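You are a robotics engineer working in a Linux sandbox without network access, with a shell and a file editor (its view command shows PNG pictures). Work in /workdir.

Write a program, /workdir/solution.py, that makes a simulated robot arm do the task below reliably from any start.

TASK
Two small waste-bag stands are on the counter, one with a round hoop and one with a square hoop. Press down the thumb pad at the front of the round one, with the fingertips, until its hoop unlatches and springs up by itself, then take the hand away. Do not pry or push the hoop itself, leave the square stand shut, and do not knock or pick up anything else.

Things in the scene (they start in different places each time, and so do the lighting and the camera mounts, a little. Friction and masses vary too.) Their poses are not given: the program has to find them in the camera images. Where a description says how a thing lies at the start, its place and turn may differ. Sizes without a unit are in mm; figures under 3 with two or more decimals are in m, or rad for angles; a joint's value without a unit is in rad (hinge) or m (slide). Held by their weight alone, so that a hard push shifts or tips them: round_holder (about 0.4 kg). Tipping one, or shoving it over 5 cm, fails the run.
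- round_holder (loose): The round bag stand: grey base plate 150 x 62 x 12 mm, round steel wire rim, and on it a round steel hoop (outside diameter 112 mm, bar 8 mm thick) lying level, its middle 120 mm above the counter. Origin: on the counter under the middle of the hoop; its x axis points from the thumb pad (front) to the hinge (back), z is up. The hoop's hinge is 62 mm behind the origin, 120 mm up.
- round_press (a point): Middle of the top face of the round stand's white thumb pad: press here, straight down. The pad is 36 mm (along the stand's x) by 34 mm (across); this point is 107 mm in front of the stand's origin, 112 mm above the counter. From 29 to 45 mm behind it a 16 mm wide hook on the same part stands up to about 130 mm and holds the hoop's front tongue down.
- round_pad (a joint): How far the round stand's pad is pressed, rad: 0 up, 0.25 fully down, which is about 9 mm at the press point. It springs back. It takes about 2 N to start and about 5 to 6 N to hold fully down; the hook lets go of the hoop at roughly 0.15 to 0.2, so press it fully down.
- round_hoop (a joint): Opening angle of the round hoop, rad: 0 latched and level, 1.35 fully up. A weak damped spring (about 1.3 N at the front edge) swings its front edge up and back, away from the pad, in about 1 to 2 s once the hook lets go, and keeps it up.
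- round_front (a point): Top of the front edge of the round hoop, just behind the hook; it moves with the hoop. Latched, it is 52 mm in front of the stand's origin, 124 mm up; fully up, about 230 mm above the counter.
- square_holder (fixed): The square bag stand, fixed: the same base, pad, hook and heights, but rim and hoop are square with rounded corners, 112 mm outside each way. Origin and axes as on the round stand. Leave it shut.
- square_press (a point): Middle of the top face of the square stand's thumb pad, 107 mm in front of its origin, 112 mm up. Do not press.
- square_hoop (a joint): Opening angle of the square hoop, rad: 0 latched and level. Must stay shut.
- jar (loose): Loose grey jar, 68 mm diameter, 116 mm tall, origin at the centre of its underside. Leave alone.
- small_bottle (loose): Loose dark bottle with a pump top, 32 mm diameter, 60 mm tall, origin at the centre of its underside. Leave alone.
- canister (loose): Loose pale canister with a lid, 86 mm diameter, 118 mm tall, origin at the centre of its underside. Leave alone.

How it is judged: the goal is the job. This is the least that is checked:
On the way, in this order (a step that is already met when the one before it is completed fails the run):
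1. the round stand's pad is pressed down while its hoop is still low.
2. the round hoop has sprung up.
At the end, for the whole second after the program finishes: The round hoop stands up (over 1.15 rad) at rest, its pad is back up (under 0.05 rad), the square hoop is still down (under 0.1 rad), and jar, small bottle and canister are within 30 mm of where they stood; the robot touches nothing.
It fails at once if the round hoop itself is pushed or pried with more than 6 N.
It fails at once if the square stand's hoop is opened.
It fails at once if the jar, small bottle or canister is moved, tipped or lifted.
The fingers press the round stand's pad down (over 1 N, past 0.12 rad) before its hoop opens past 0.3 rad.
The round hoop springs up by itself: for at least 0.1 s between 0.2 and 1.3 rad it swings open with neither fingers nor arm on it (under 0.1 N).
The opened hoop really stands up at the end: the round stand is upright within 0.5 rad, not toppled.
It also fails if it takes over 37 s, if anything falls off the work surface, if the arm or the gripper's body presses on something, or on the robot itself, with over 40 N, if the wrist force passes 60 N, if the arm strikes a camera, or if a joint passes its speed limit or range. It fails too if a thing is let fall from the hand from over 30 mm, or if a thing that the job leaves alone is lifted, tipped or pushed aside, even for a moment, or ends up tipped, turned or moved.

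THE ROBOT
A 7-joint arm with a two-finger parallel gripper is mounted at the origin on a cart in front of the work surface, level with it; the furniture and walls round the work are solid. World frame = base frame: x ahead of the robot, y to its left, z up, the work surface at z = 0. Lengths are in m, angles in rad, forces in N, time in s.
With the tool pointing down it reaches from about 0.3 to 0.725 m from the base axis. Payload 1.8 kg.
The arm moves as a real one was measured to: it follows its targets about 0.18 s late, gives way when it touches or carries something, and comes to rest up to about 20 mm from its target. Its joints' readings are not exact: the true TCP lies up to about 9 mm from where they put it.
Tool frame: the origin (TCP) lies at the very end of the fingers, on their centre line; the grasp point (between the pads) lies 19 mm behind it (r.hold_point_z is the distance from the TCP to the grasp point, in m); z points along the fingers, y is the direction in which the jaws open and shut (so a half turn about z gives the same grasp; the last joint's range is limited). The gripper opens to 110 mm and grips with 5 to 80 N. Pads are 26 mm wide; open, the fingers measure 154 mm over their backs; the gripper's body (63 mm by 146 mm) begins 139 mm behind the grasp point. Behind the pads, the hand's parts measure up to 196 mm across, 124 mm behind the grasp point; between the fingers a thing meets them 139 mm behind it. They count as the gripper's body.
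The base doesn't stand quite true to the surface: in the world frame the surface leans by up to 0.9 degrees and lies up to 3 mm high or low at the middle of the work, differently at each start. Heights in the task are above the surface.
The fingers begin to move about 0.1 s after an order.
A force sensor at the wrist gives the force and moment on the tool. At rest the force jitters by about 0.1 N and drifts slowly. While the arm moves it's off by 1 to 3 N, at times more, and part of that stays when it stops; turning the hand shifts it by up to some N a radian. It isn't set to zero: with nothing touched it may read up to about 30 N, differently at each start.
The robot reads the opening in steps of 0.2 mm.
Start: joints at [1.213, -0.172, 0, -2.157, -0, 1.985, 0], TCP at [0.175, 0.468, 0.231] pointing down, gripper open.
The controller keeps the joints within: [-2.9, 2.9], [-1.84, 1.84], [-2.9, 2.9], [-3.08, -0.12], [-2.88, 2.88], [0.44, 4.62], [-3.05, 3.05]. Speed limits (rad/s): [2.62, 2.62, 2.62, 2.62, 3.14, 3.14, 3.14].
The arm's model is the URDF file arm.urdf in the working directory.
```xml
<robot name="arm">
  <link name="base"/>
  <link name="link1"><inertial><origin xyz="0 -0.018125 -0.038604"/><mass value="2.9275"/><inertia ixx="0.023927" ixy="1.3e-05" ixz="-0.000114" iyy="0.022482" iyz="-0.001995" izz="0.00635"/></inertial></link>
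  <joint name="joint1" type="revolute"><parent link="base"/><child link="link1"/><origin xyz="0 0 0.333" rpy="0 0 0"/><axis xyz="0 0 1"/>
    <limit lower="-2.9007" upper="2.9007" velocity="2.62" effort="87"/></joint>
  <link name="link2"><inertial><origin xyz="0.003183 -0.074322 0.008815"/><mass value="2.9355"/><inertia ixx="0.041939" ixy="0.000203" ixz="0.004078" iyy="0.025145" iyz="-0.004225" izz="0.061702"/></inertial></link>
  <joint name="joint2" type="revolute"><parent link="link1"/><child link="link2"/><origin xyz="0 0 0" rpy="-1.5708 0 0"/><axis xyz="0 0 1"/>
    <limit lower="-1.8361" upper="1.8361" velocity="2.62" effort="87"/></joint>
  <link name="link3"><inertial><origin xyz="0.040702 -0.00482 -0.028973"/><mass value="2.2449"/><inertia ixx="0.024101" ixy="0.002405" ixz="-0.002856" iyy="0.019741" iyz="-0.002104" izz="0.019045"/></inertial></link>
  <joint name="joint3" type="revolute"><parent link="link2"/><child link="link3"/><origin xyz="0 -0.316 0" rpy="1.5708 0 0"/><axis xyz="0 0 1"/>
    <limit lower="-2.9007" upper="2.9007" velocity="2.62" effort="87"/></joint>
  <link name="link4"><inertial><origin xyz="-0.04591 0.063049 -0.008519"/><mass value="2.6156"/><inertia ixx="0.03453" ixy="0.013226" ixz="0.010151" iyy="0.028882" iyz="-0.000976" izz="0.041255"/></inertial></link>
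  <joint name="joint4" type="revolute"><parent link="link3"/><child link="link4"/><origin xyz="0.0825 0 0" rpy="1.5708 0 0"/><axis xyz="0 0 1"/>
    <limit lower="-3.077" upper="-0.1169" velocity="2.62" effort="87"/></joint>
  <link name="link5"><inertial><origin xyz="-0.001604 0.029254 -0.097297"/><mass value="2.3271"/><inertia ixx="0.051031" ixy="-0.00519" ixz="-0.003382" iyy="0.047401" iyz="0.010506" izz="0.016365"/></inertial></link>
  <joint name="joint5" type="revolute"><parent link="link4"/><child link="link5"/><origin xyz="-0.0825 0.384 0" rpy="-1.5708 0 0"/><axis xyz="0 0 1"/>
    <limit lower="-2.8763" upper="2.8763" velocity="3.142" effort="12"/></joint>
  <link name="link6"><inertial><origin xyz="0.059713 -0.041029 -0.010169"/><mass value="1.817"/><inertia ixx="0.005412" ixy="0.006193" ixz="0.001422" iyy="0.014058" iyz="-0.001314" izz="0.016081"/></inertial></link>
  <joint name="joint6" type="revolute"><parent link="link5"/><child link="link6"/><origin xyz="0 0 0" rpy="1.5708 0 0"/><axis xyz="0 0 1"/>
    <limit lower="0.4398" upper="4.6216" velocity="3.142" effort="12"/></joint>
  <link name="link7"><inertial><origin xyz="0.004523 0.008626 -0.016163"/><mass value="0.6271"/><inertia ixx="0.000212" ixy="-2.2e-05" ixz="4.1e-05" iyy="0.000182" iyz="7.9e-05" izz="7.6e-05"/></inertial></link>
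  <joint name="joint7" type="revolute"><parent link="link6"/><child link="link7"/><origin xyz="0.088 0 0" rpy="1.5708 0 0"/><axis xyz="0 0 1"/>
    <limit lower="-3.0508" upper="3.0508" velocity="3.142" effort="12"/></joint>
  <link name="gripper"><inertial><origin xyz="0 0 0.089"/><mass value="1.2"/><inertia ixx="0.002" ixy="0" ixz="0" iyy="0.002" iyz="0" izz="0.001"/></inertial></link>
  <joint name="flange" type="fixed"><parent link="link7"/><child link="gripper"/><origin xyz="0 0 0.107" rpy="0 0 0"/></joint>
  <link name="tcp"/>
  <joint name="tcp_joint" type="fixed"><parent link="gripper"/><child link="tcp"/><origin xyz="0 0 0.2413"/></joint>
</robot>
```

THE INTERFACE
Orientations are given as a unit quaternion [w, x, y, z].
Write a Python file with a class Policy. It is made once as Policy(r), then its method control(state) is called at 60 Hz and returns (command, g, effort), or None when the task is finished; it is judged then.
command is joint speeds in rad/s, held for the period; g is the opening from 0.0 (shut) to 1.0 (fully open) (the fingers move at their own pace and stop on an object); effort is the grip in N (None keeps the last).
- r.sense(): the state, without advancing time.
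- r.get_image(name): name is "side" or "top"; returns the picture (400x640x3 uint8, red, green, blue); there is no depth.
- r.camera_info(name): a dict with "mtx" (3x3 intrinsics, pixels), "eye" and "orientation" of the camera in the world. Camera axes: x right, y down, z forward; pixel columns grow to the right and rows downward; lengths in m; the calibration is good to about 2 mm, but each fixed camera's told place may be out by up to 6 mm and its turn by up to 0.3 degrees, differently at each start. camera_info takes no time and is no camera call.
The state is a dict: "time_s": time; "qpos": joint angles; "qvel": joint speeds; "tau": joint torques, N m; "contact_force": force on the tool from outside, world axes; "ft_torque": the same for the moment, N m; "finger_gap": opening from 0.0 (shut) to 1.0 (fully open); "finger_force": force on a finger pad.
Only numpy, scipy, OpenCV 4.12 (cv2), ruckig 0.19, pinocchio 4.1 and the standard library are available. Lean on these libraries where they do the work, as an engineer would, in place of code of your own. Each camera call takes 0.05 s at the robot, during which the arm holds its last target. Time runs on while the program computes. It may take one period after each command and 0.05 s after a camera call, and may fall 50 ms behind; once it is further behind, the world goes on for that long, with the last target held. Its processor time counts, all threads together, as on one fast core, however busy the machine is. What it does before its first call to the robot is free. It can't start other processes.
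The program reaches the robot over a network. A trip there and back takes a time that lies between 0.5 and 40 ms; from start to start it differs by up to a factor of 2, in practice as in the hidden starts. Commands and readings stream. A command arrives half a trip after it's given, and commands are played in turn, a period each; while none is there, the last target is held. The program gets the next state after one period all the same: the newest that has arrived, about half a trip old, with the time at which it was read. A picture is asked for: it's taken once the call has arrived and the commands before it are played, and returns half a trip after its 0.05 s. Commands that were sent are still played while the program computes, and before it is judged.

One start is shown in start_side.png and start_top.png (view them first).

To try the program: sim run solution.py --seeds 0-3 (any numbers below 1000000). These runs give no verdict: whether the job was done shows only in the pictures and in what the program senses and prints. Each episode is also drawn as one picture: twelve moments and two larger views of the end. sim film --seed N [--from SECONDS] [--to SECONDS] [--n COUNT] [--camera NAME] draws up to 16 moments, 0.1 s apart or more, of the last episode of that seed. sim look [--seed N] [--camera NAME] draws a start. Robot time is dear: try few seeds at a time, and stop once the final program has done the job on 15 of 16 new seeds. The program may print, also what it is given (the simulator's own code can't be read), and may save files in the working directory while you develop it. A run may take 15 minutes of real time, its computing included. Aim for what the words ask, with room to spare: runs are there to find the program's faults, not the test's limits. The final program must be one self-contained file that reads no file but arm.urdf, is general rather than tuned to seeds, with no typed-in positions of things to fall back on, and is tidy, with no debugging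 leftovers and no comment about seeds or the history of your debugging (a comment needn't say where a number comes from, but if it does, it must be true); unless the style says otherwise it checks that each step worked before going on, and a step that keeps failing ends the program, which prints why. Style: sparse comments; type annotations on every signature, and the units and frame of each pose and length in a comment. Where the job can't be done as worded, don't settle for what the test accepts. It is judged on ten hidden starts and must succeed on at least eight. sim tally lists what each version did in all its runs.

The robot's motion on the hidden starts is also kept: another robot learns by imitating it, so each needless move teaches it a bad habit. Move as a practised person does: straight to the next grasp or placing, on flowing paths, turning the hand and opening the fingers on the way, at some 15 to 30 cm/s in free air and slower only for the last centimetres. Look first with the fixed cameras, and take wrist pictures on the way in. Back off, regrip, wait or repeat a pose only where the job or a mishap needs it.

View /workdir/start_side.png

View /workdir/start_top.png

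```bash
cd /workdir; ls -la; sim --help; nproc; python3 -V; python3 -c "import matplotlib"
```

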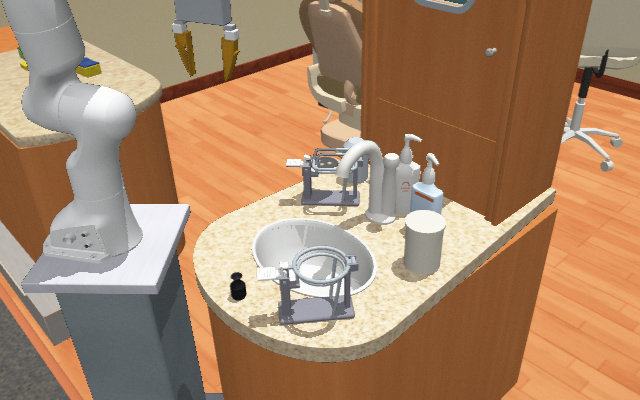

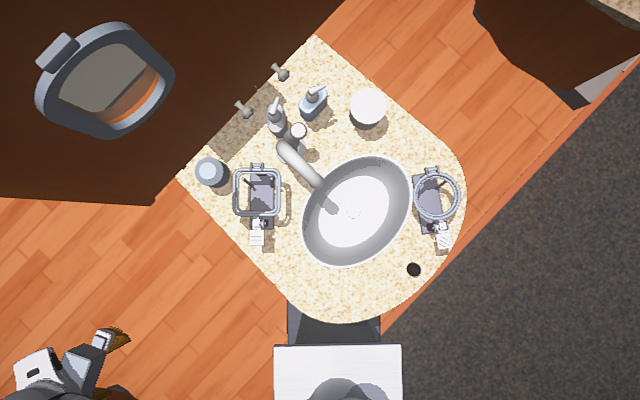

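```text
total 776
drwxr-xr-x  3 agent agent   4096 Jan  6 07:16 .
drwxr-xr-x 23 root  root    4096 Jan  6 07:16 ..
-rw-r--r--  1 agent agent   3548 Jan  1  1970 arm.urdf
drwxr-xr-x  2 agent agent   4096 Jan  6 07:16 pics
-rw-r--r--  1 agent agent 404032 Jan  1  1970 start_side.png
-rw-r--r--  1 agent agent 372525 Jan  1  1970 start_top.png
usage: sim [-h] {run,look,film,tally} ...

positional arguments:
  {run,look,film,tally}

options:
  -h, --help            show this help message and exit
4
Python 3.13.15
Traceback (most recent call last):
  File "<string>", line 1, in <module>
    import matplotlib
ModuleNotFoundError: No module named 'matplotlib'
```

```bash
cd /workdir; for c in run look film tally; do sim $c --help; done; ls pics; sim look --seed 1; ls -la pics
```

```text
usage: sim run [-h] [--seeds SEEDS] [--film] program

positional arguments:
  program

options:
  -h, --help     show this help message and exit
  --seeds SEEDS
  --film
usage: sim look [-h] [--seed SEED] [--camera CAMERA]

options:
  -h, --help       show this help message and exit
  --seed SEED
  --camera CAMERA
usage: sim film [-h] [--seed SEED] [--from START] [--to STOP] [--n N]
                [--camera CAMERA]

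options:
  -h, --help       show this help message and exit
  --seed SEED
  --from START
  --to STOP
  --n N
  --camera CAMERA
usage: sim tally [-h] [program]

positional arguments:
  program

options:
  -h, --help  show this help message and exit
picture: /workdir/pics/look_1.png
total 404
drwxr-xr-x 2 agent agent   4096 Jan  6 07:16 .
drwxr-xr-x 3 agent agent   4096 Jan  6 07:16 ..
-rw-r--r-- 1 agent agent 402963 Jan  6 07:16 look_1.png
```

```bash
cd /workdir; python3 -c "
import cv2;print(cv2.imread('pics/look_1.png').shape)"; sim look --seed 1 --camera top; ls pics
```

View /workdir/pics/look_1.png

```text
(400, 640, 3)
picture: /workdir/pics/look_2.png
look_1.png
look_2.png
```

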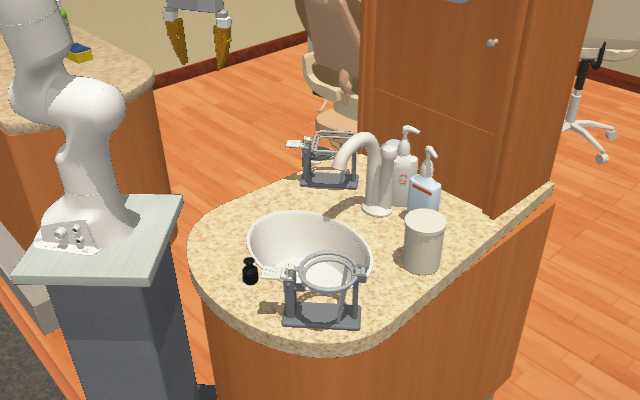

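```bash
cd /workdir; mkdir -p dev data; cat > dev/capture.py <<'E'
import numpy as np, pickle, time, glob
class Policy:
    def __init__(s, r):
        s.r=r
    def control(s, st):
        r=s.r
        d={n:(r.get_image(n), r.camera_info(n)) for n in ("side","top")}
        d['state']=st
        k=len(glob.glob('/workdir/data/cap_*.pkl'))
        pickle.dump(d,open(f'/workdir/data/cap_{time.time_ns()}.pkl','wb'))
        print(st, d['side'][1], d['top'][1], [a for a in dir(r) if a[0]!='_'])
        return None
E
sim run dev/capture.py --seeds 0-7; ls data pics
```

```text
seed 0: ran (1.42 s)
  peaks (forces smoothed over 0.04 s; joint_speed as a share of its limit): {'wrist_N': 0.06, 'joint_speed': 0.0}
  printed:
    {'time_s': 0.0, 'qpos': array([ 1.21298811e+00, -1.69299985e-01,  1.10680829e-05, -2.15709960e+00,
           -7.02965117e-08,  1.98513504e+00,  2.25540832e-05]), 'qvel': array([-2.76761720e-03, -5.60843481e-04, -2.29397415e-03, -6.41663247e-05,
            1.29742190e-03,  3.57309206e-03,  3.16172601e-04]), 'tau': array([ -0.09018822, -27.62689481,  -0.26550592,  25.31200437,
             0.73558515,   2.66087484,   0.07418882]), 'contact_force': array([  6.85397995,  13.21121906, -22.13120693]), 'ft_torque': array([ 0.32882035, -0.41919771, -0.15065719]), 'finger_force': 0.0, 'finger_gap': 1.0004524886877828} {'mtx': array([[589.19156164,   0.        , 320.65776746],
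           [  0.        , 589.19156164, 201.51823325],
           [  0.        ,   0.        ,   1.        ]]), 'eye': array([ 0.5389513 , -1.09822891,  0.7922992 ]), 'orientation': array([-4.85931574e-01,  8.73916212e-01,  6.83351877e-04, -1.18529344e-02])} {'mtx': array([[562.51622262,   0.        , 319.09619641],
           [  0.        , 562.51622262, 193.66065187],
           [  0.        ,   0.        ,   1.        ]]), 'eye': array([0.46271452, 0.02759693, 1.41442111]), 'orientation': array([-0.02070923,  0.70775395, -0.70597832,  0.01581415])} ['PlanningError', 'camera_info', 'get_image', 'hold_point_z', 'sense']
seed 1: ran (1.44 s)
  peaks (forces smoothed over 0.04 s; joint_speed as a share of its limit): {'wrist_N': 0.04, 'joint_speed': 0.0}
  printed:
    {'time_s': 0.0, 'qpos': array([ 1.21300238e+00, -1.69244880e-01,  2.85879738e-06, -2.15709250e+00,
            4.17257515e-06,  1.98517534e+00, -5.86246845e-06]), 'qvel': array([-2.21722767e-03, -2.82326864e-05,  2.52838197e-03,  2.01190623e-03,
            1.53431310e-03,  2.13991680e-03,  1.19670318e-03]), 'tau': array([ -0.32132701, -27.2488591 ,  -0.53547562,  25.4018281 ,
             0.73005031,   2.70282179,   0.07383973]), 'contact_force': array([  1.9778317 , -12.56764015,  -5.7061025 ]), 'ft_torque': array([-0.13969227,  0.03656782, -0.14843322]), 'finger_force': 0.0, 'finger_gap': 1.0004524886877828} {'mtx': array([[589.19156164,   0.        , 320.65776746],
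           [  0.        , 589.19156164, 201.51823325],
           [  0.        ,   0.        ,   1.        ]]), 'eye': array([ 0.56654808, -1.0859068 ,  0.82241286]), 'orientation': array([-0.46790936,  0.88355116,  0.00936007, -0.01762279])} {'mtx': array([[562.51622262,   0.        , 319.09619641],
           [  0.        , 562.51622262, 193.66065187],
           [  0.        ,   0.        ,   1.        ]]), 'eye': array([0.47960344, 0.02987103, 1.40762223]), 'orientation': array([ 0.00272828, -0.70026923,  0.71383044, -0.00785252])} ['PlanningError', 'camera_info', 'get_image', 'hold_point_z', 'sense']
seed 2: ran (1.45 s)
  peaks (forces smoothed over 0.04 s; joint_speed as a share of its limit): {'wrist_N': 0.04, 'joint_speed': 0.0}
  printed:
    {'time_s': 0.0, 'qpos': array([ 1.21302199e+00, -1.69296529e-01, -7.50865515e-06, -2.15710690e+00,
           -1.15713237e-05,  1.98518602e+00,  3.59633891e-06]), 'qvel': array([ 0.00150326,  0.0010122 ,  0.00174411, -0.00227981,  0.00121235,
            0.0005942 ,  0.00031764]), 'tau': array([ -0.03328438, -27.7111984 ,  -0.20319964,  25.29182732,
             0.73931251,   2.65183557,   0.0690704 ]), 'contact_force': array([ -0.5121158 ,  -4.81125232, -18.98521806]), 'ft_torque': array([ 0.16523305,  0.26510379, -0.07319416]), 'finger_force': 0.0, 'finger_gap': 1.0004524886877828} {'mtx': array([[589.19156164,   0.        , 320.65776746],
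           [  0.        , 589.19156164, 201.51823325],
           [  0.        ,   0.        ,   1.        ]]), 'eye': array([ 0.55926572, -1.1000769 ,  0.80510857]), 'orientation': array([-0.48928859,  0.87205224,  0.00573236, -0.00941793])} {'mtx': array([[562.51622262,   0.        , 319.09619641],
           [  0.        , 562.51622262, 193.66065187],
           [  0.        ,   0.        ,   1.        ]]), 'eye': array([0.44460625, 0.00624951, 1.43514742]), 'orientation': array([ 0.02337584, -0.69623821,  0.71730399, -0.0134503 ])} ['PlanningError', 'camera_info', 'get_image', 'hold_point_z', 'sense']
seed 3: ran (1.44 s)
  peaks (forces smoothed over 0.04 s; joint_speed as a share of its limit): {'wrist_N': 0.03, 'joint_speed': 0.0}
  printed:
    {'time_s': 0.0, 'qpos': array([ 1.21300802e+00, -1.69292795e-01, -7.40325165e-05, -2.15710443e+00,
            2.36772652e-05,  1.98516560e+00,  8.21056448e-06]), 'qvel': array([-6.26034574e-05,  1.91789610e-03, -5.37827568e-04, -1.13880958e-03,
            1.13267234e-05, -1.62408757e-03,  5.62144332e-05]), 'tau': array([  0.34429516, -27.66713041,   0.23562977,  25.29572076,
             0.76302917,   2.65832495,   0.07387339]), 'contact_force': array([ 6.22755983, -0.0305399 ,  0.57083366]), 'ft_torque': array([ 0.00075431, -0.08671768, -0.04854123]), 'finger_force': 0.0, 'finger_gap': 1.0004524886877828} {'mtx': array([[589.19156164,   0.        , 320.65776746],
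           [  0.        , 589.19156164, 201.51823325],
           [  0.        ,   0.        ,   1.        ]]), 'eye': array([ 0.52629932, -1.09759049,  0.80692302]), 'orientation': array([-0.47871246,  0.87767039,  0.0202055 ,  0.01099145])} {'mtx': array([[562.51622262,   0.        , 319.09619641],
           [  0.        , 562.51622262, 193.66065187],
           [  0.        ,   0.        ,   1.        ]]), 'eye': array([0.4423625 , 0.01459176, 1.42755113]), 'orientation': array([ 0.02021538, -0.70240148,  0.71133146, -0.01520008])} ['PlanningError', 'camera_info', 'get_image', 'hold_point_z', 'sense']
seed 4: ran (1.44 s)
  peaks (forces smoothed over 0.04 s; joint_speed as a share of its limit): {'wrist_N': 0.04, 'joint_speed': 0.0}
  printed:
    {'time_s': 0.0, 'qpos': array([ 1.21300605e+00, -1.69242617e-01,  7.79007252e-06, -2.15706846e+00,
            7.10078993e-06,  1.98516684e+00, -2.31992258e-05]), 'qvel': array([-0.00073642, -0.00115748, -0.00131093,  0.0002164 ,  0.00086197,
           -0.00093485,  0.00019315]), 'tau': array([ -0.21187893, -27.24531819,  -0.41542607,  25.40091397,
             0.73188838,   2.70884179,   0.06752425]), 'contact_force': array([-15.4927569 ,  -1.29078006,  -4.68920208]), 'ft_torque': array([ 0.02541291,  0.47459735, -0.16917553]), 'finger_force': 0.0, 'finger_gap': 1.0004524886877828} {'mtx': array([[589.19156164,   0.        , 320.65776746],
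           [  0.        , 589.19156164, 201.51823325],
           [  0.        ,   0.        ,   1.        ]]), 'eye': array([ 0.5526317 , -1.08312594,  0.82836519]), 'orientation': array([-0.47532076,  0.87967706,  0.01519029, -0.00277559])} {'mtx': array([[562.51622262,   0.        , 319.09619641],
           [  0.        , 562.51622262, 193.66065187],
           [  0.        ,   0.        ,   1.        ]]), 'eye': array([0.47669379, 0.03063995, 1.40714677]), 'orientation': array([ 0.0123746 , -0.69527769,  0.71836343, -0.01974298])} ['PlanningError', 'camera_info', 'get_image', 'hold_point_z', 'sense']
seed 5: ran (1.44 s)
  peaks (forces smoothed over 0.04 s; joint_speed as a share of its limit): {'wrist_N': 0.04, 'joint_speed': 0.0}
  printed:
    {'time_s': 0.0, 'qpos': array([ 1.21300931e+00, -1.69316765e-01, -2.67359576e-06, -2.15713389e+00,
            9.71582252e-06,  1.98514858e+00, -2.75962086e-05]), 'qvel': array([-0.00146266, -0.00206386,  0.00073882, -0.00015564,  0.00119433,
           -0.00349779, -0.00141394]), 'tau': array([ -0.1275322 , -27.75315319,  -0.31255586,  25.27598237,
             0.72954378,   2.64667346,   0.07646959]), 'contact_force': array([  3.03891126, -15.54476673,  -3.03378183]), 'ft_torque': array([-0.91076246, -0.3041285 ,  0.66347596]), 'finger_force': 0.0, 'finger_gap': 1.0004524886877828} {'mtx': array([[589.19156164,   0.        , 320.65776746],
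           [  0.        , 589.19156164, 201.51823325],
           [  0.        ,   0.        ,   1.        ]]), 'eye': array([ 0.56750409, -1.10709125,  0.79265612]), 'orientation': array([-0.48992862,  0.87149429,  0.01326077, -0.01708236])} {'mtx': array([[562.51622262,   0.        , 319.09619641],
           [  0.        , 562.51622262, 193.66065187],
           [  0.        ,   0.        ,   1.        ]]), 'eye': array([0.43913373, 0.00863148, 1.43286731]), 'orientation': array([ 0.02455012, -0.69961068,  0.71388167, -0.01775249])} ['PlanningError', 'camera_info', 'get_image', 'hold_point_z', 'sense']
seed 6: ran (1.43 s)
  peaks (forces smoothed over 0.04 s; joint_speed as a share of its limit): {'wrist_N': 0.04, 'joint_speed': 0.0}
  printed:
    {'time_s': 0.0, 'qpos': array([ 1.21298655e+00, -1.69273644e-01,  3.74731571e-06, -2.15709238e+00,
           -1.65257504e-05,  1.98518153e+00, -2.56636009e-06]), 'qvel': array([ 0.00015552, -0.00105136, -0.00093188,  0.00092961,  0.00043688,
           -0.00091504,  0.00036403]), 'tau': array([ -0.30187644, -27.36033162,  -0.52020082,  25.37203777,
             0.72140381,   2.69196895,   0.07073437]), 'contact_force': array([-6.91187371, 17.56881337,  1.95885908]), 'ft_torque': array([0.4619045 , 0.16966257, 0.10910471]), 'finger_force': 0.0, 'finger_gap': 1.0004524886877828} {'mtx': array([[589.19156164,   0.        , 320.65776746],
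           [  0.        , 589.19156164, 201.51823325],
           [  0.        ,   0.        ,   1.        ]]), 'eye': array([ 0.55039939, -1.09878297,  0.82238343]), 'orientation': array([-0.48011891,  0.87713133,  0.00843491, -0.00743788])} {'mtx': array([[562.51622262,   0.        , 319.09619641],
           [  0.        , 562.51622262, 193.66065187],
           [  0.        ,   0.        ,   1.        ]]), 'eye': array([0.46186932, 0.00463553, 1.4377318 ]), 'orientation': array([-0.01529411,  0.71532461, -0.69854471,  0.01058637])} ['PlanningError', 'camera_info', 'get_image', 'hold_point_z', 'sense']
seed 7: ran (1.44 s)
  peaks (forces smoothed over 0.04 s; joint_speed as a share of its limit): {'wrist_N': 0.04, 'joint_speed': 0.0}
  printed:
    {'time_s': 0.0, 'qpos': array([ 1.21299184e+00, -1.69306663e-01, -3.20588855e-05, -2.15714230e+00,
            7.22466041e-06,  1.98515278e+00, -3.20088298e-06]), 'qvel': array([ 7.37558822e-05,  8.66438919e-05,  2.04767956e-03, -1.77174100e-03,
            4.41014406e-04,  1.45926436e-03, -6.08592844e-04]), 'tau': array([  0.07448094, -27.80567223,  -0.09092766,  25.2750325 ,
             0.74159774,   2.63627697,   0.07439888]), 'contact_force': array([  3.68997146, -12.34109052,   1.37105085]), 'ft_torque': array([-0.27310689, -0.0741938 ,  0.02689302]), 'finger_force': 0.0, 'finger_gap': 1.0004524886877828} {'mtx': array([[589.19156164,   0.        , 320.65776746],
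           [  0.        , 589.19156164, 201.51823325],
           [  0.        ,   0.        ,   1.        ]]), 'eye': array([ 0.53500839, -1.12018184,  0.78089214]), 'orientation': array([-0.49404607,  0.86915004,  0.02218912,  0.00208112])} {'mtx': array([[562.51622262,   0.        , 319.09619641],
           [  0.        , 562.51622262, 193.66065187],
           [  0.        ,   0.        ,   1.        ]]), 'eye': array([0.45357153, 0.02053338, 1.40492959]), 'orientation': array([ 0.00906627, -0.70138532,  0.71245471, -0.01961434])} ['PlanningError', 'camera_info', 'get_image', 'hold_point_z', 'sense']
8 run
data:
cap_1799219827913615408.pkl
cap_1799219828523598632.pkl
cap_1799219828569285929.pkl
cap_1799219828782820937.pkl
cap_1799219833139381887.pkl
cap_1799219833182043854.pkl
cap_1799219833293584848.pkl
cap_1799219833781201119.pkl

pics:
look_1.png
look_2.png
```

```bash
cd /workdir; cat > dev/mont.py <<'E'
import pickle,glob,cv2,numpy as np
D=[pickle.load(open(f,'rb')) for f in sorted(glob.glob('data/cap_*.pkl'))]
for n,(x0,y0,x1,y1) in dict(top=(150,40,500,340),side=(180,90,530,390)).items():
    T=[cv2.resize(d[n][0][y0:y1,x0:x1,::-1],None,fx=1.4,fy=1.4,interpolation=cv2.INTER_CUBIC) for d in D]
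    cv2.imwrite(f'pics/m_{n}.png',np.vstack([np.hstack(T[:4]),np.hstack(T[4:8])]))
E
python3 dev/mont.py
```

View /workdir/pics/m_top.png

View /workdir/pics/m_side.png

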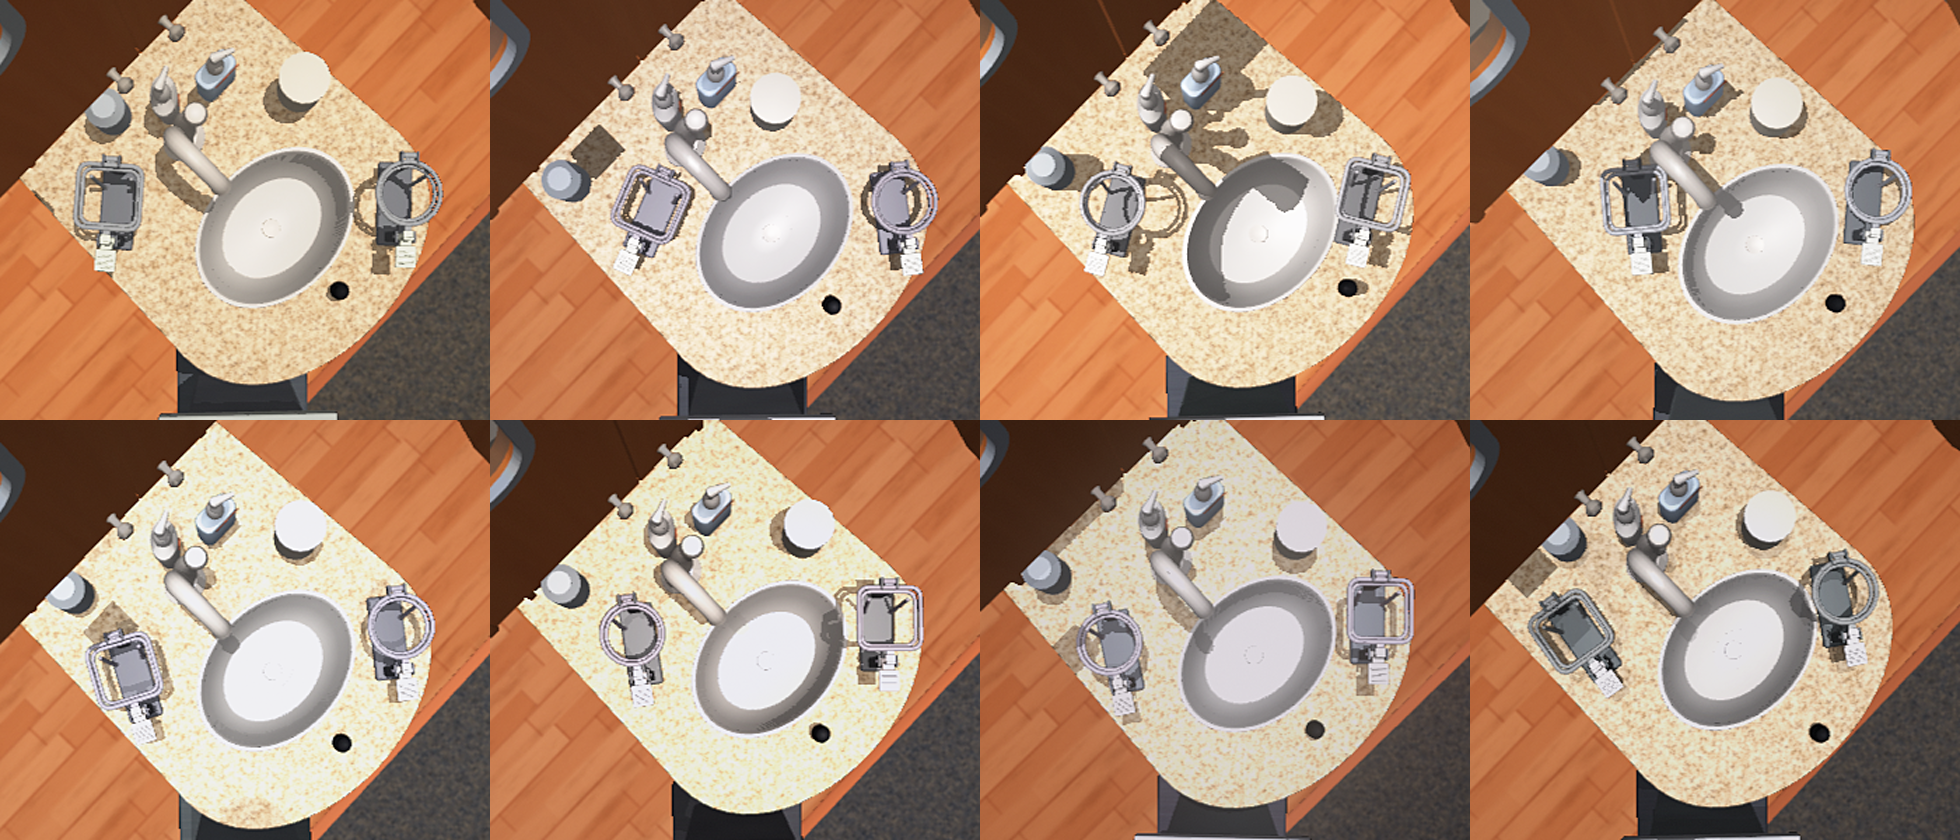

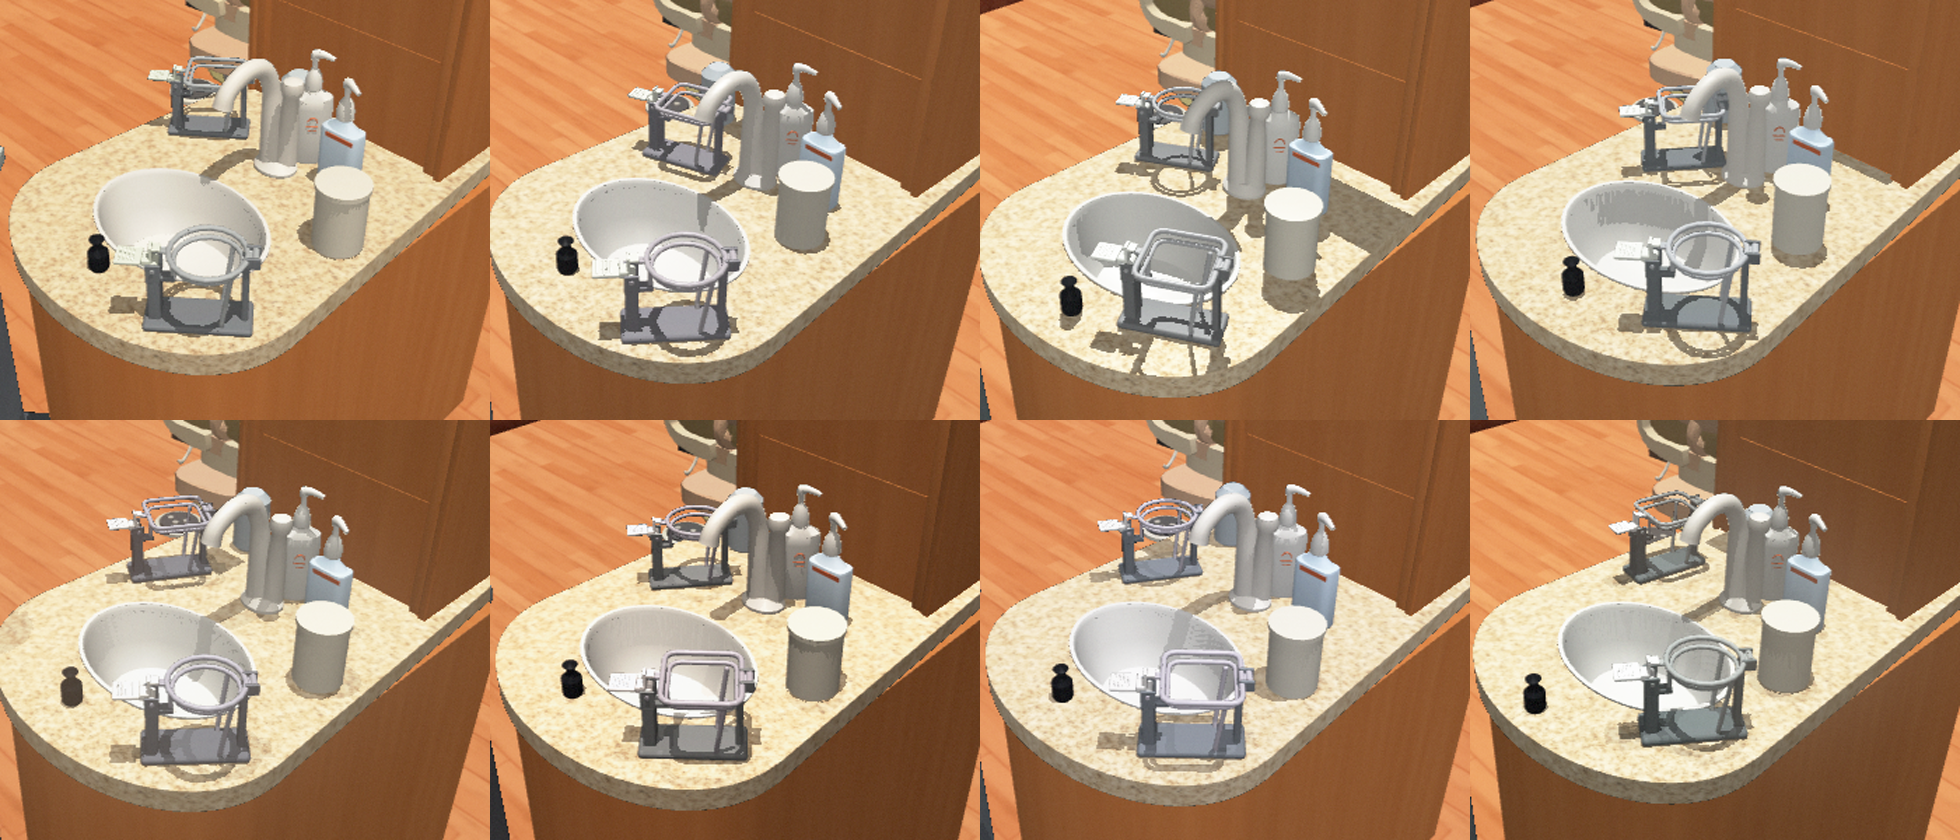

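```bash
cd /workdir; cat > dev/common.py <<'E'
import pickle,glob,cv2,numpy as np
from scipy.spatial.transform import Rotation as Rot
D=[pickle.load(open(f,'rb')) for f in sorted(glob.glob('/workdir/data/cap_*.pkl'))]
def proj(ci,P):
    R=Rot.from_quat(ci['orientation'],scalar_first=True).as_matrix()
    c=(P-ci['eye'])@R
    u=c@ci['mtx'].T
    return u[...,:2]/u[...,2:]
def rect(im,ci,x0,x1,y0,y1,z,res):
    X,Y=np.meshgrid(np.arange(x1,x0,-res),np.arange(y1,y0,-res),indexing='ij')
    u=proj(ci,np.stack([X,Y,X*0+z],-1)).astype('f4')
    return cv2.remap(im,u[...,0],u[...,1],cv2.INTER_CUBIC)
E
cat > dev/m2.py <<'E'
from common import *
T=[]
for d in D[:4]:
  T.append(np.vstack([rect(*d['top'],.3,.6,y-.12,y+.12,.118,.0005) for y in(.22,-.22)]))
cv2.imwrite('pics/a.png',np.hstack(T)[...,::-1])
T=[cv2.resize(D[i]['side'][0][230:340,240:380],None,fx=6,fy=6,interpolation=cv2.INTER_CUBIC) for i in(0,3)]
T2=[cv2.resize(D[i]['side'][0][115:225,255:395],None,fx=6,fy=6,interpolation=cv2.INTER_CUBIC) for i in(2,6)]
cv2.imwrite('pics/b.png',np.vstack([np.hstack(T),np.hstack(T2)])[...,::-1])
E
python3 dev/m2.py
```

View /workdir/pics/a.png

View /workdir/pics/b.png

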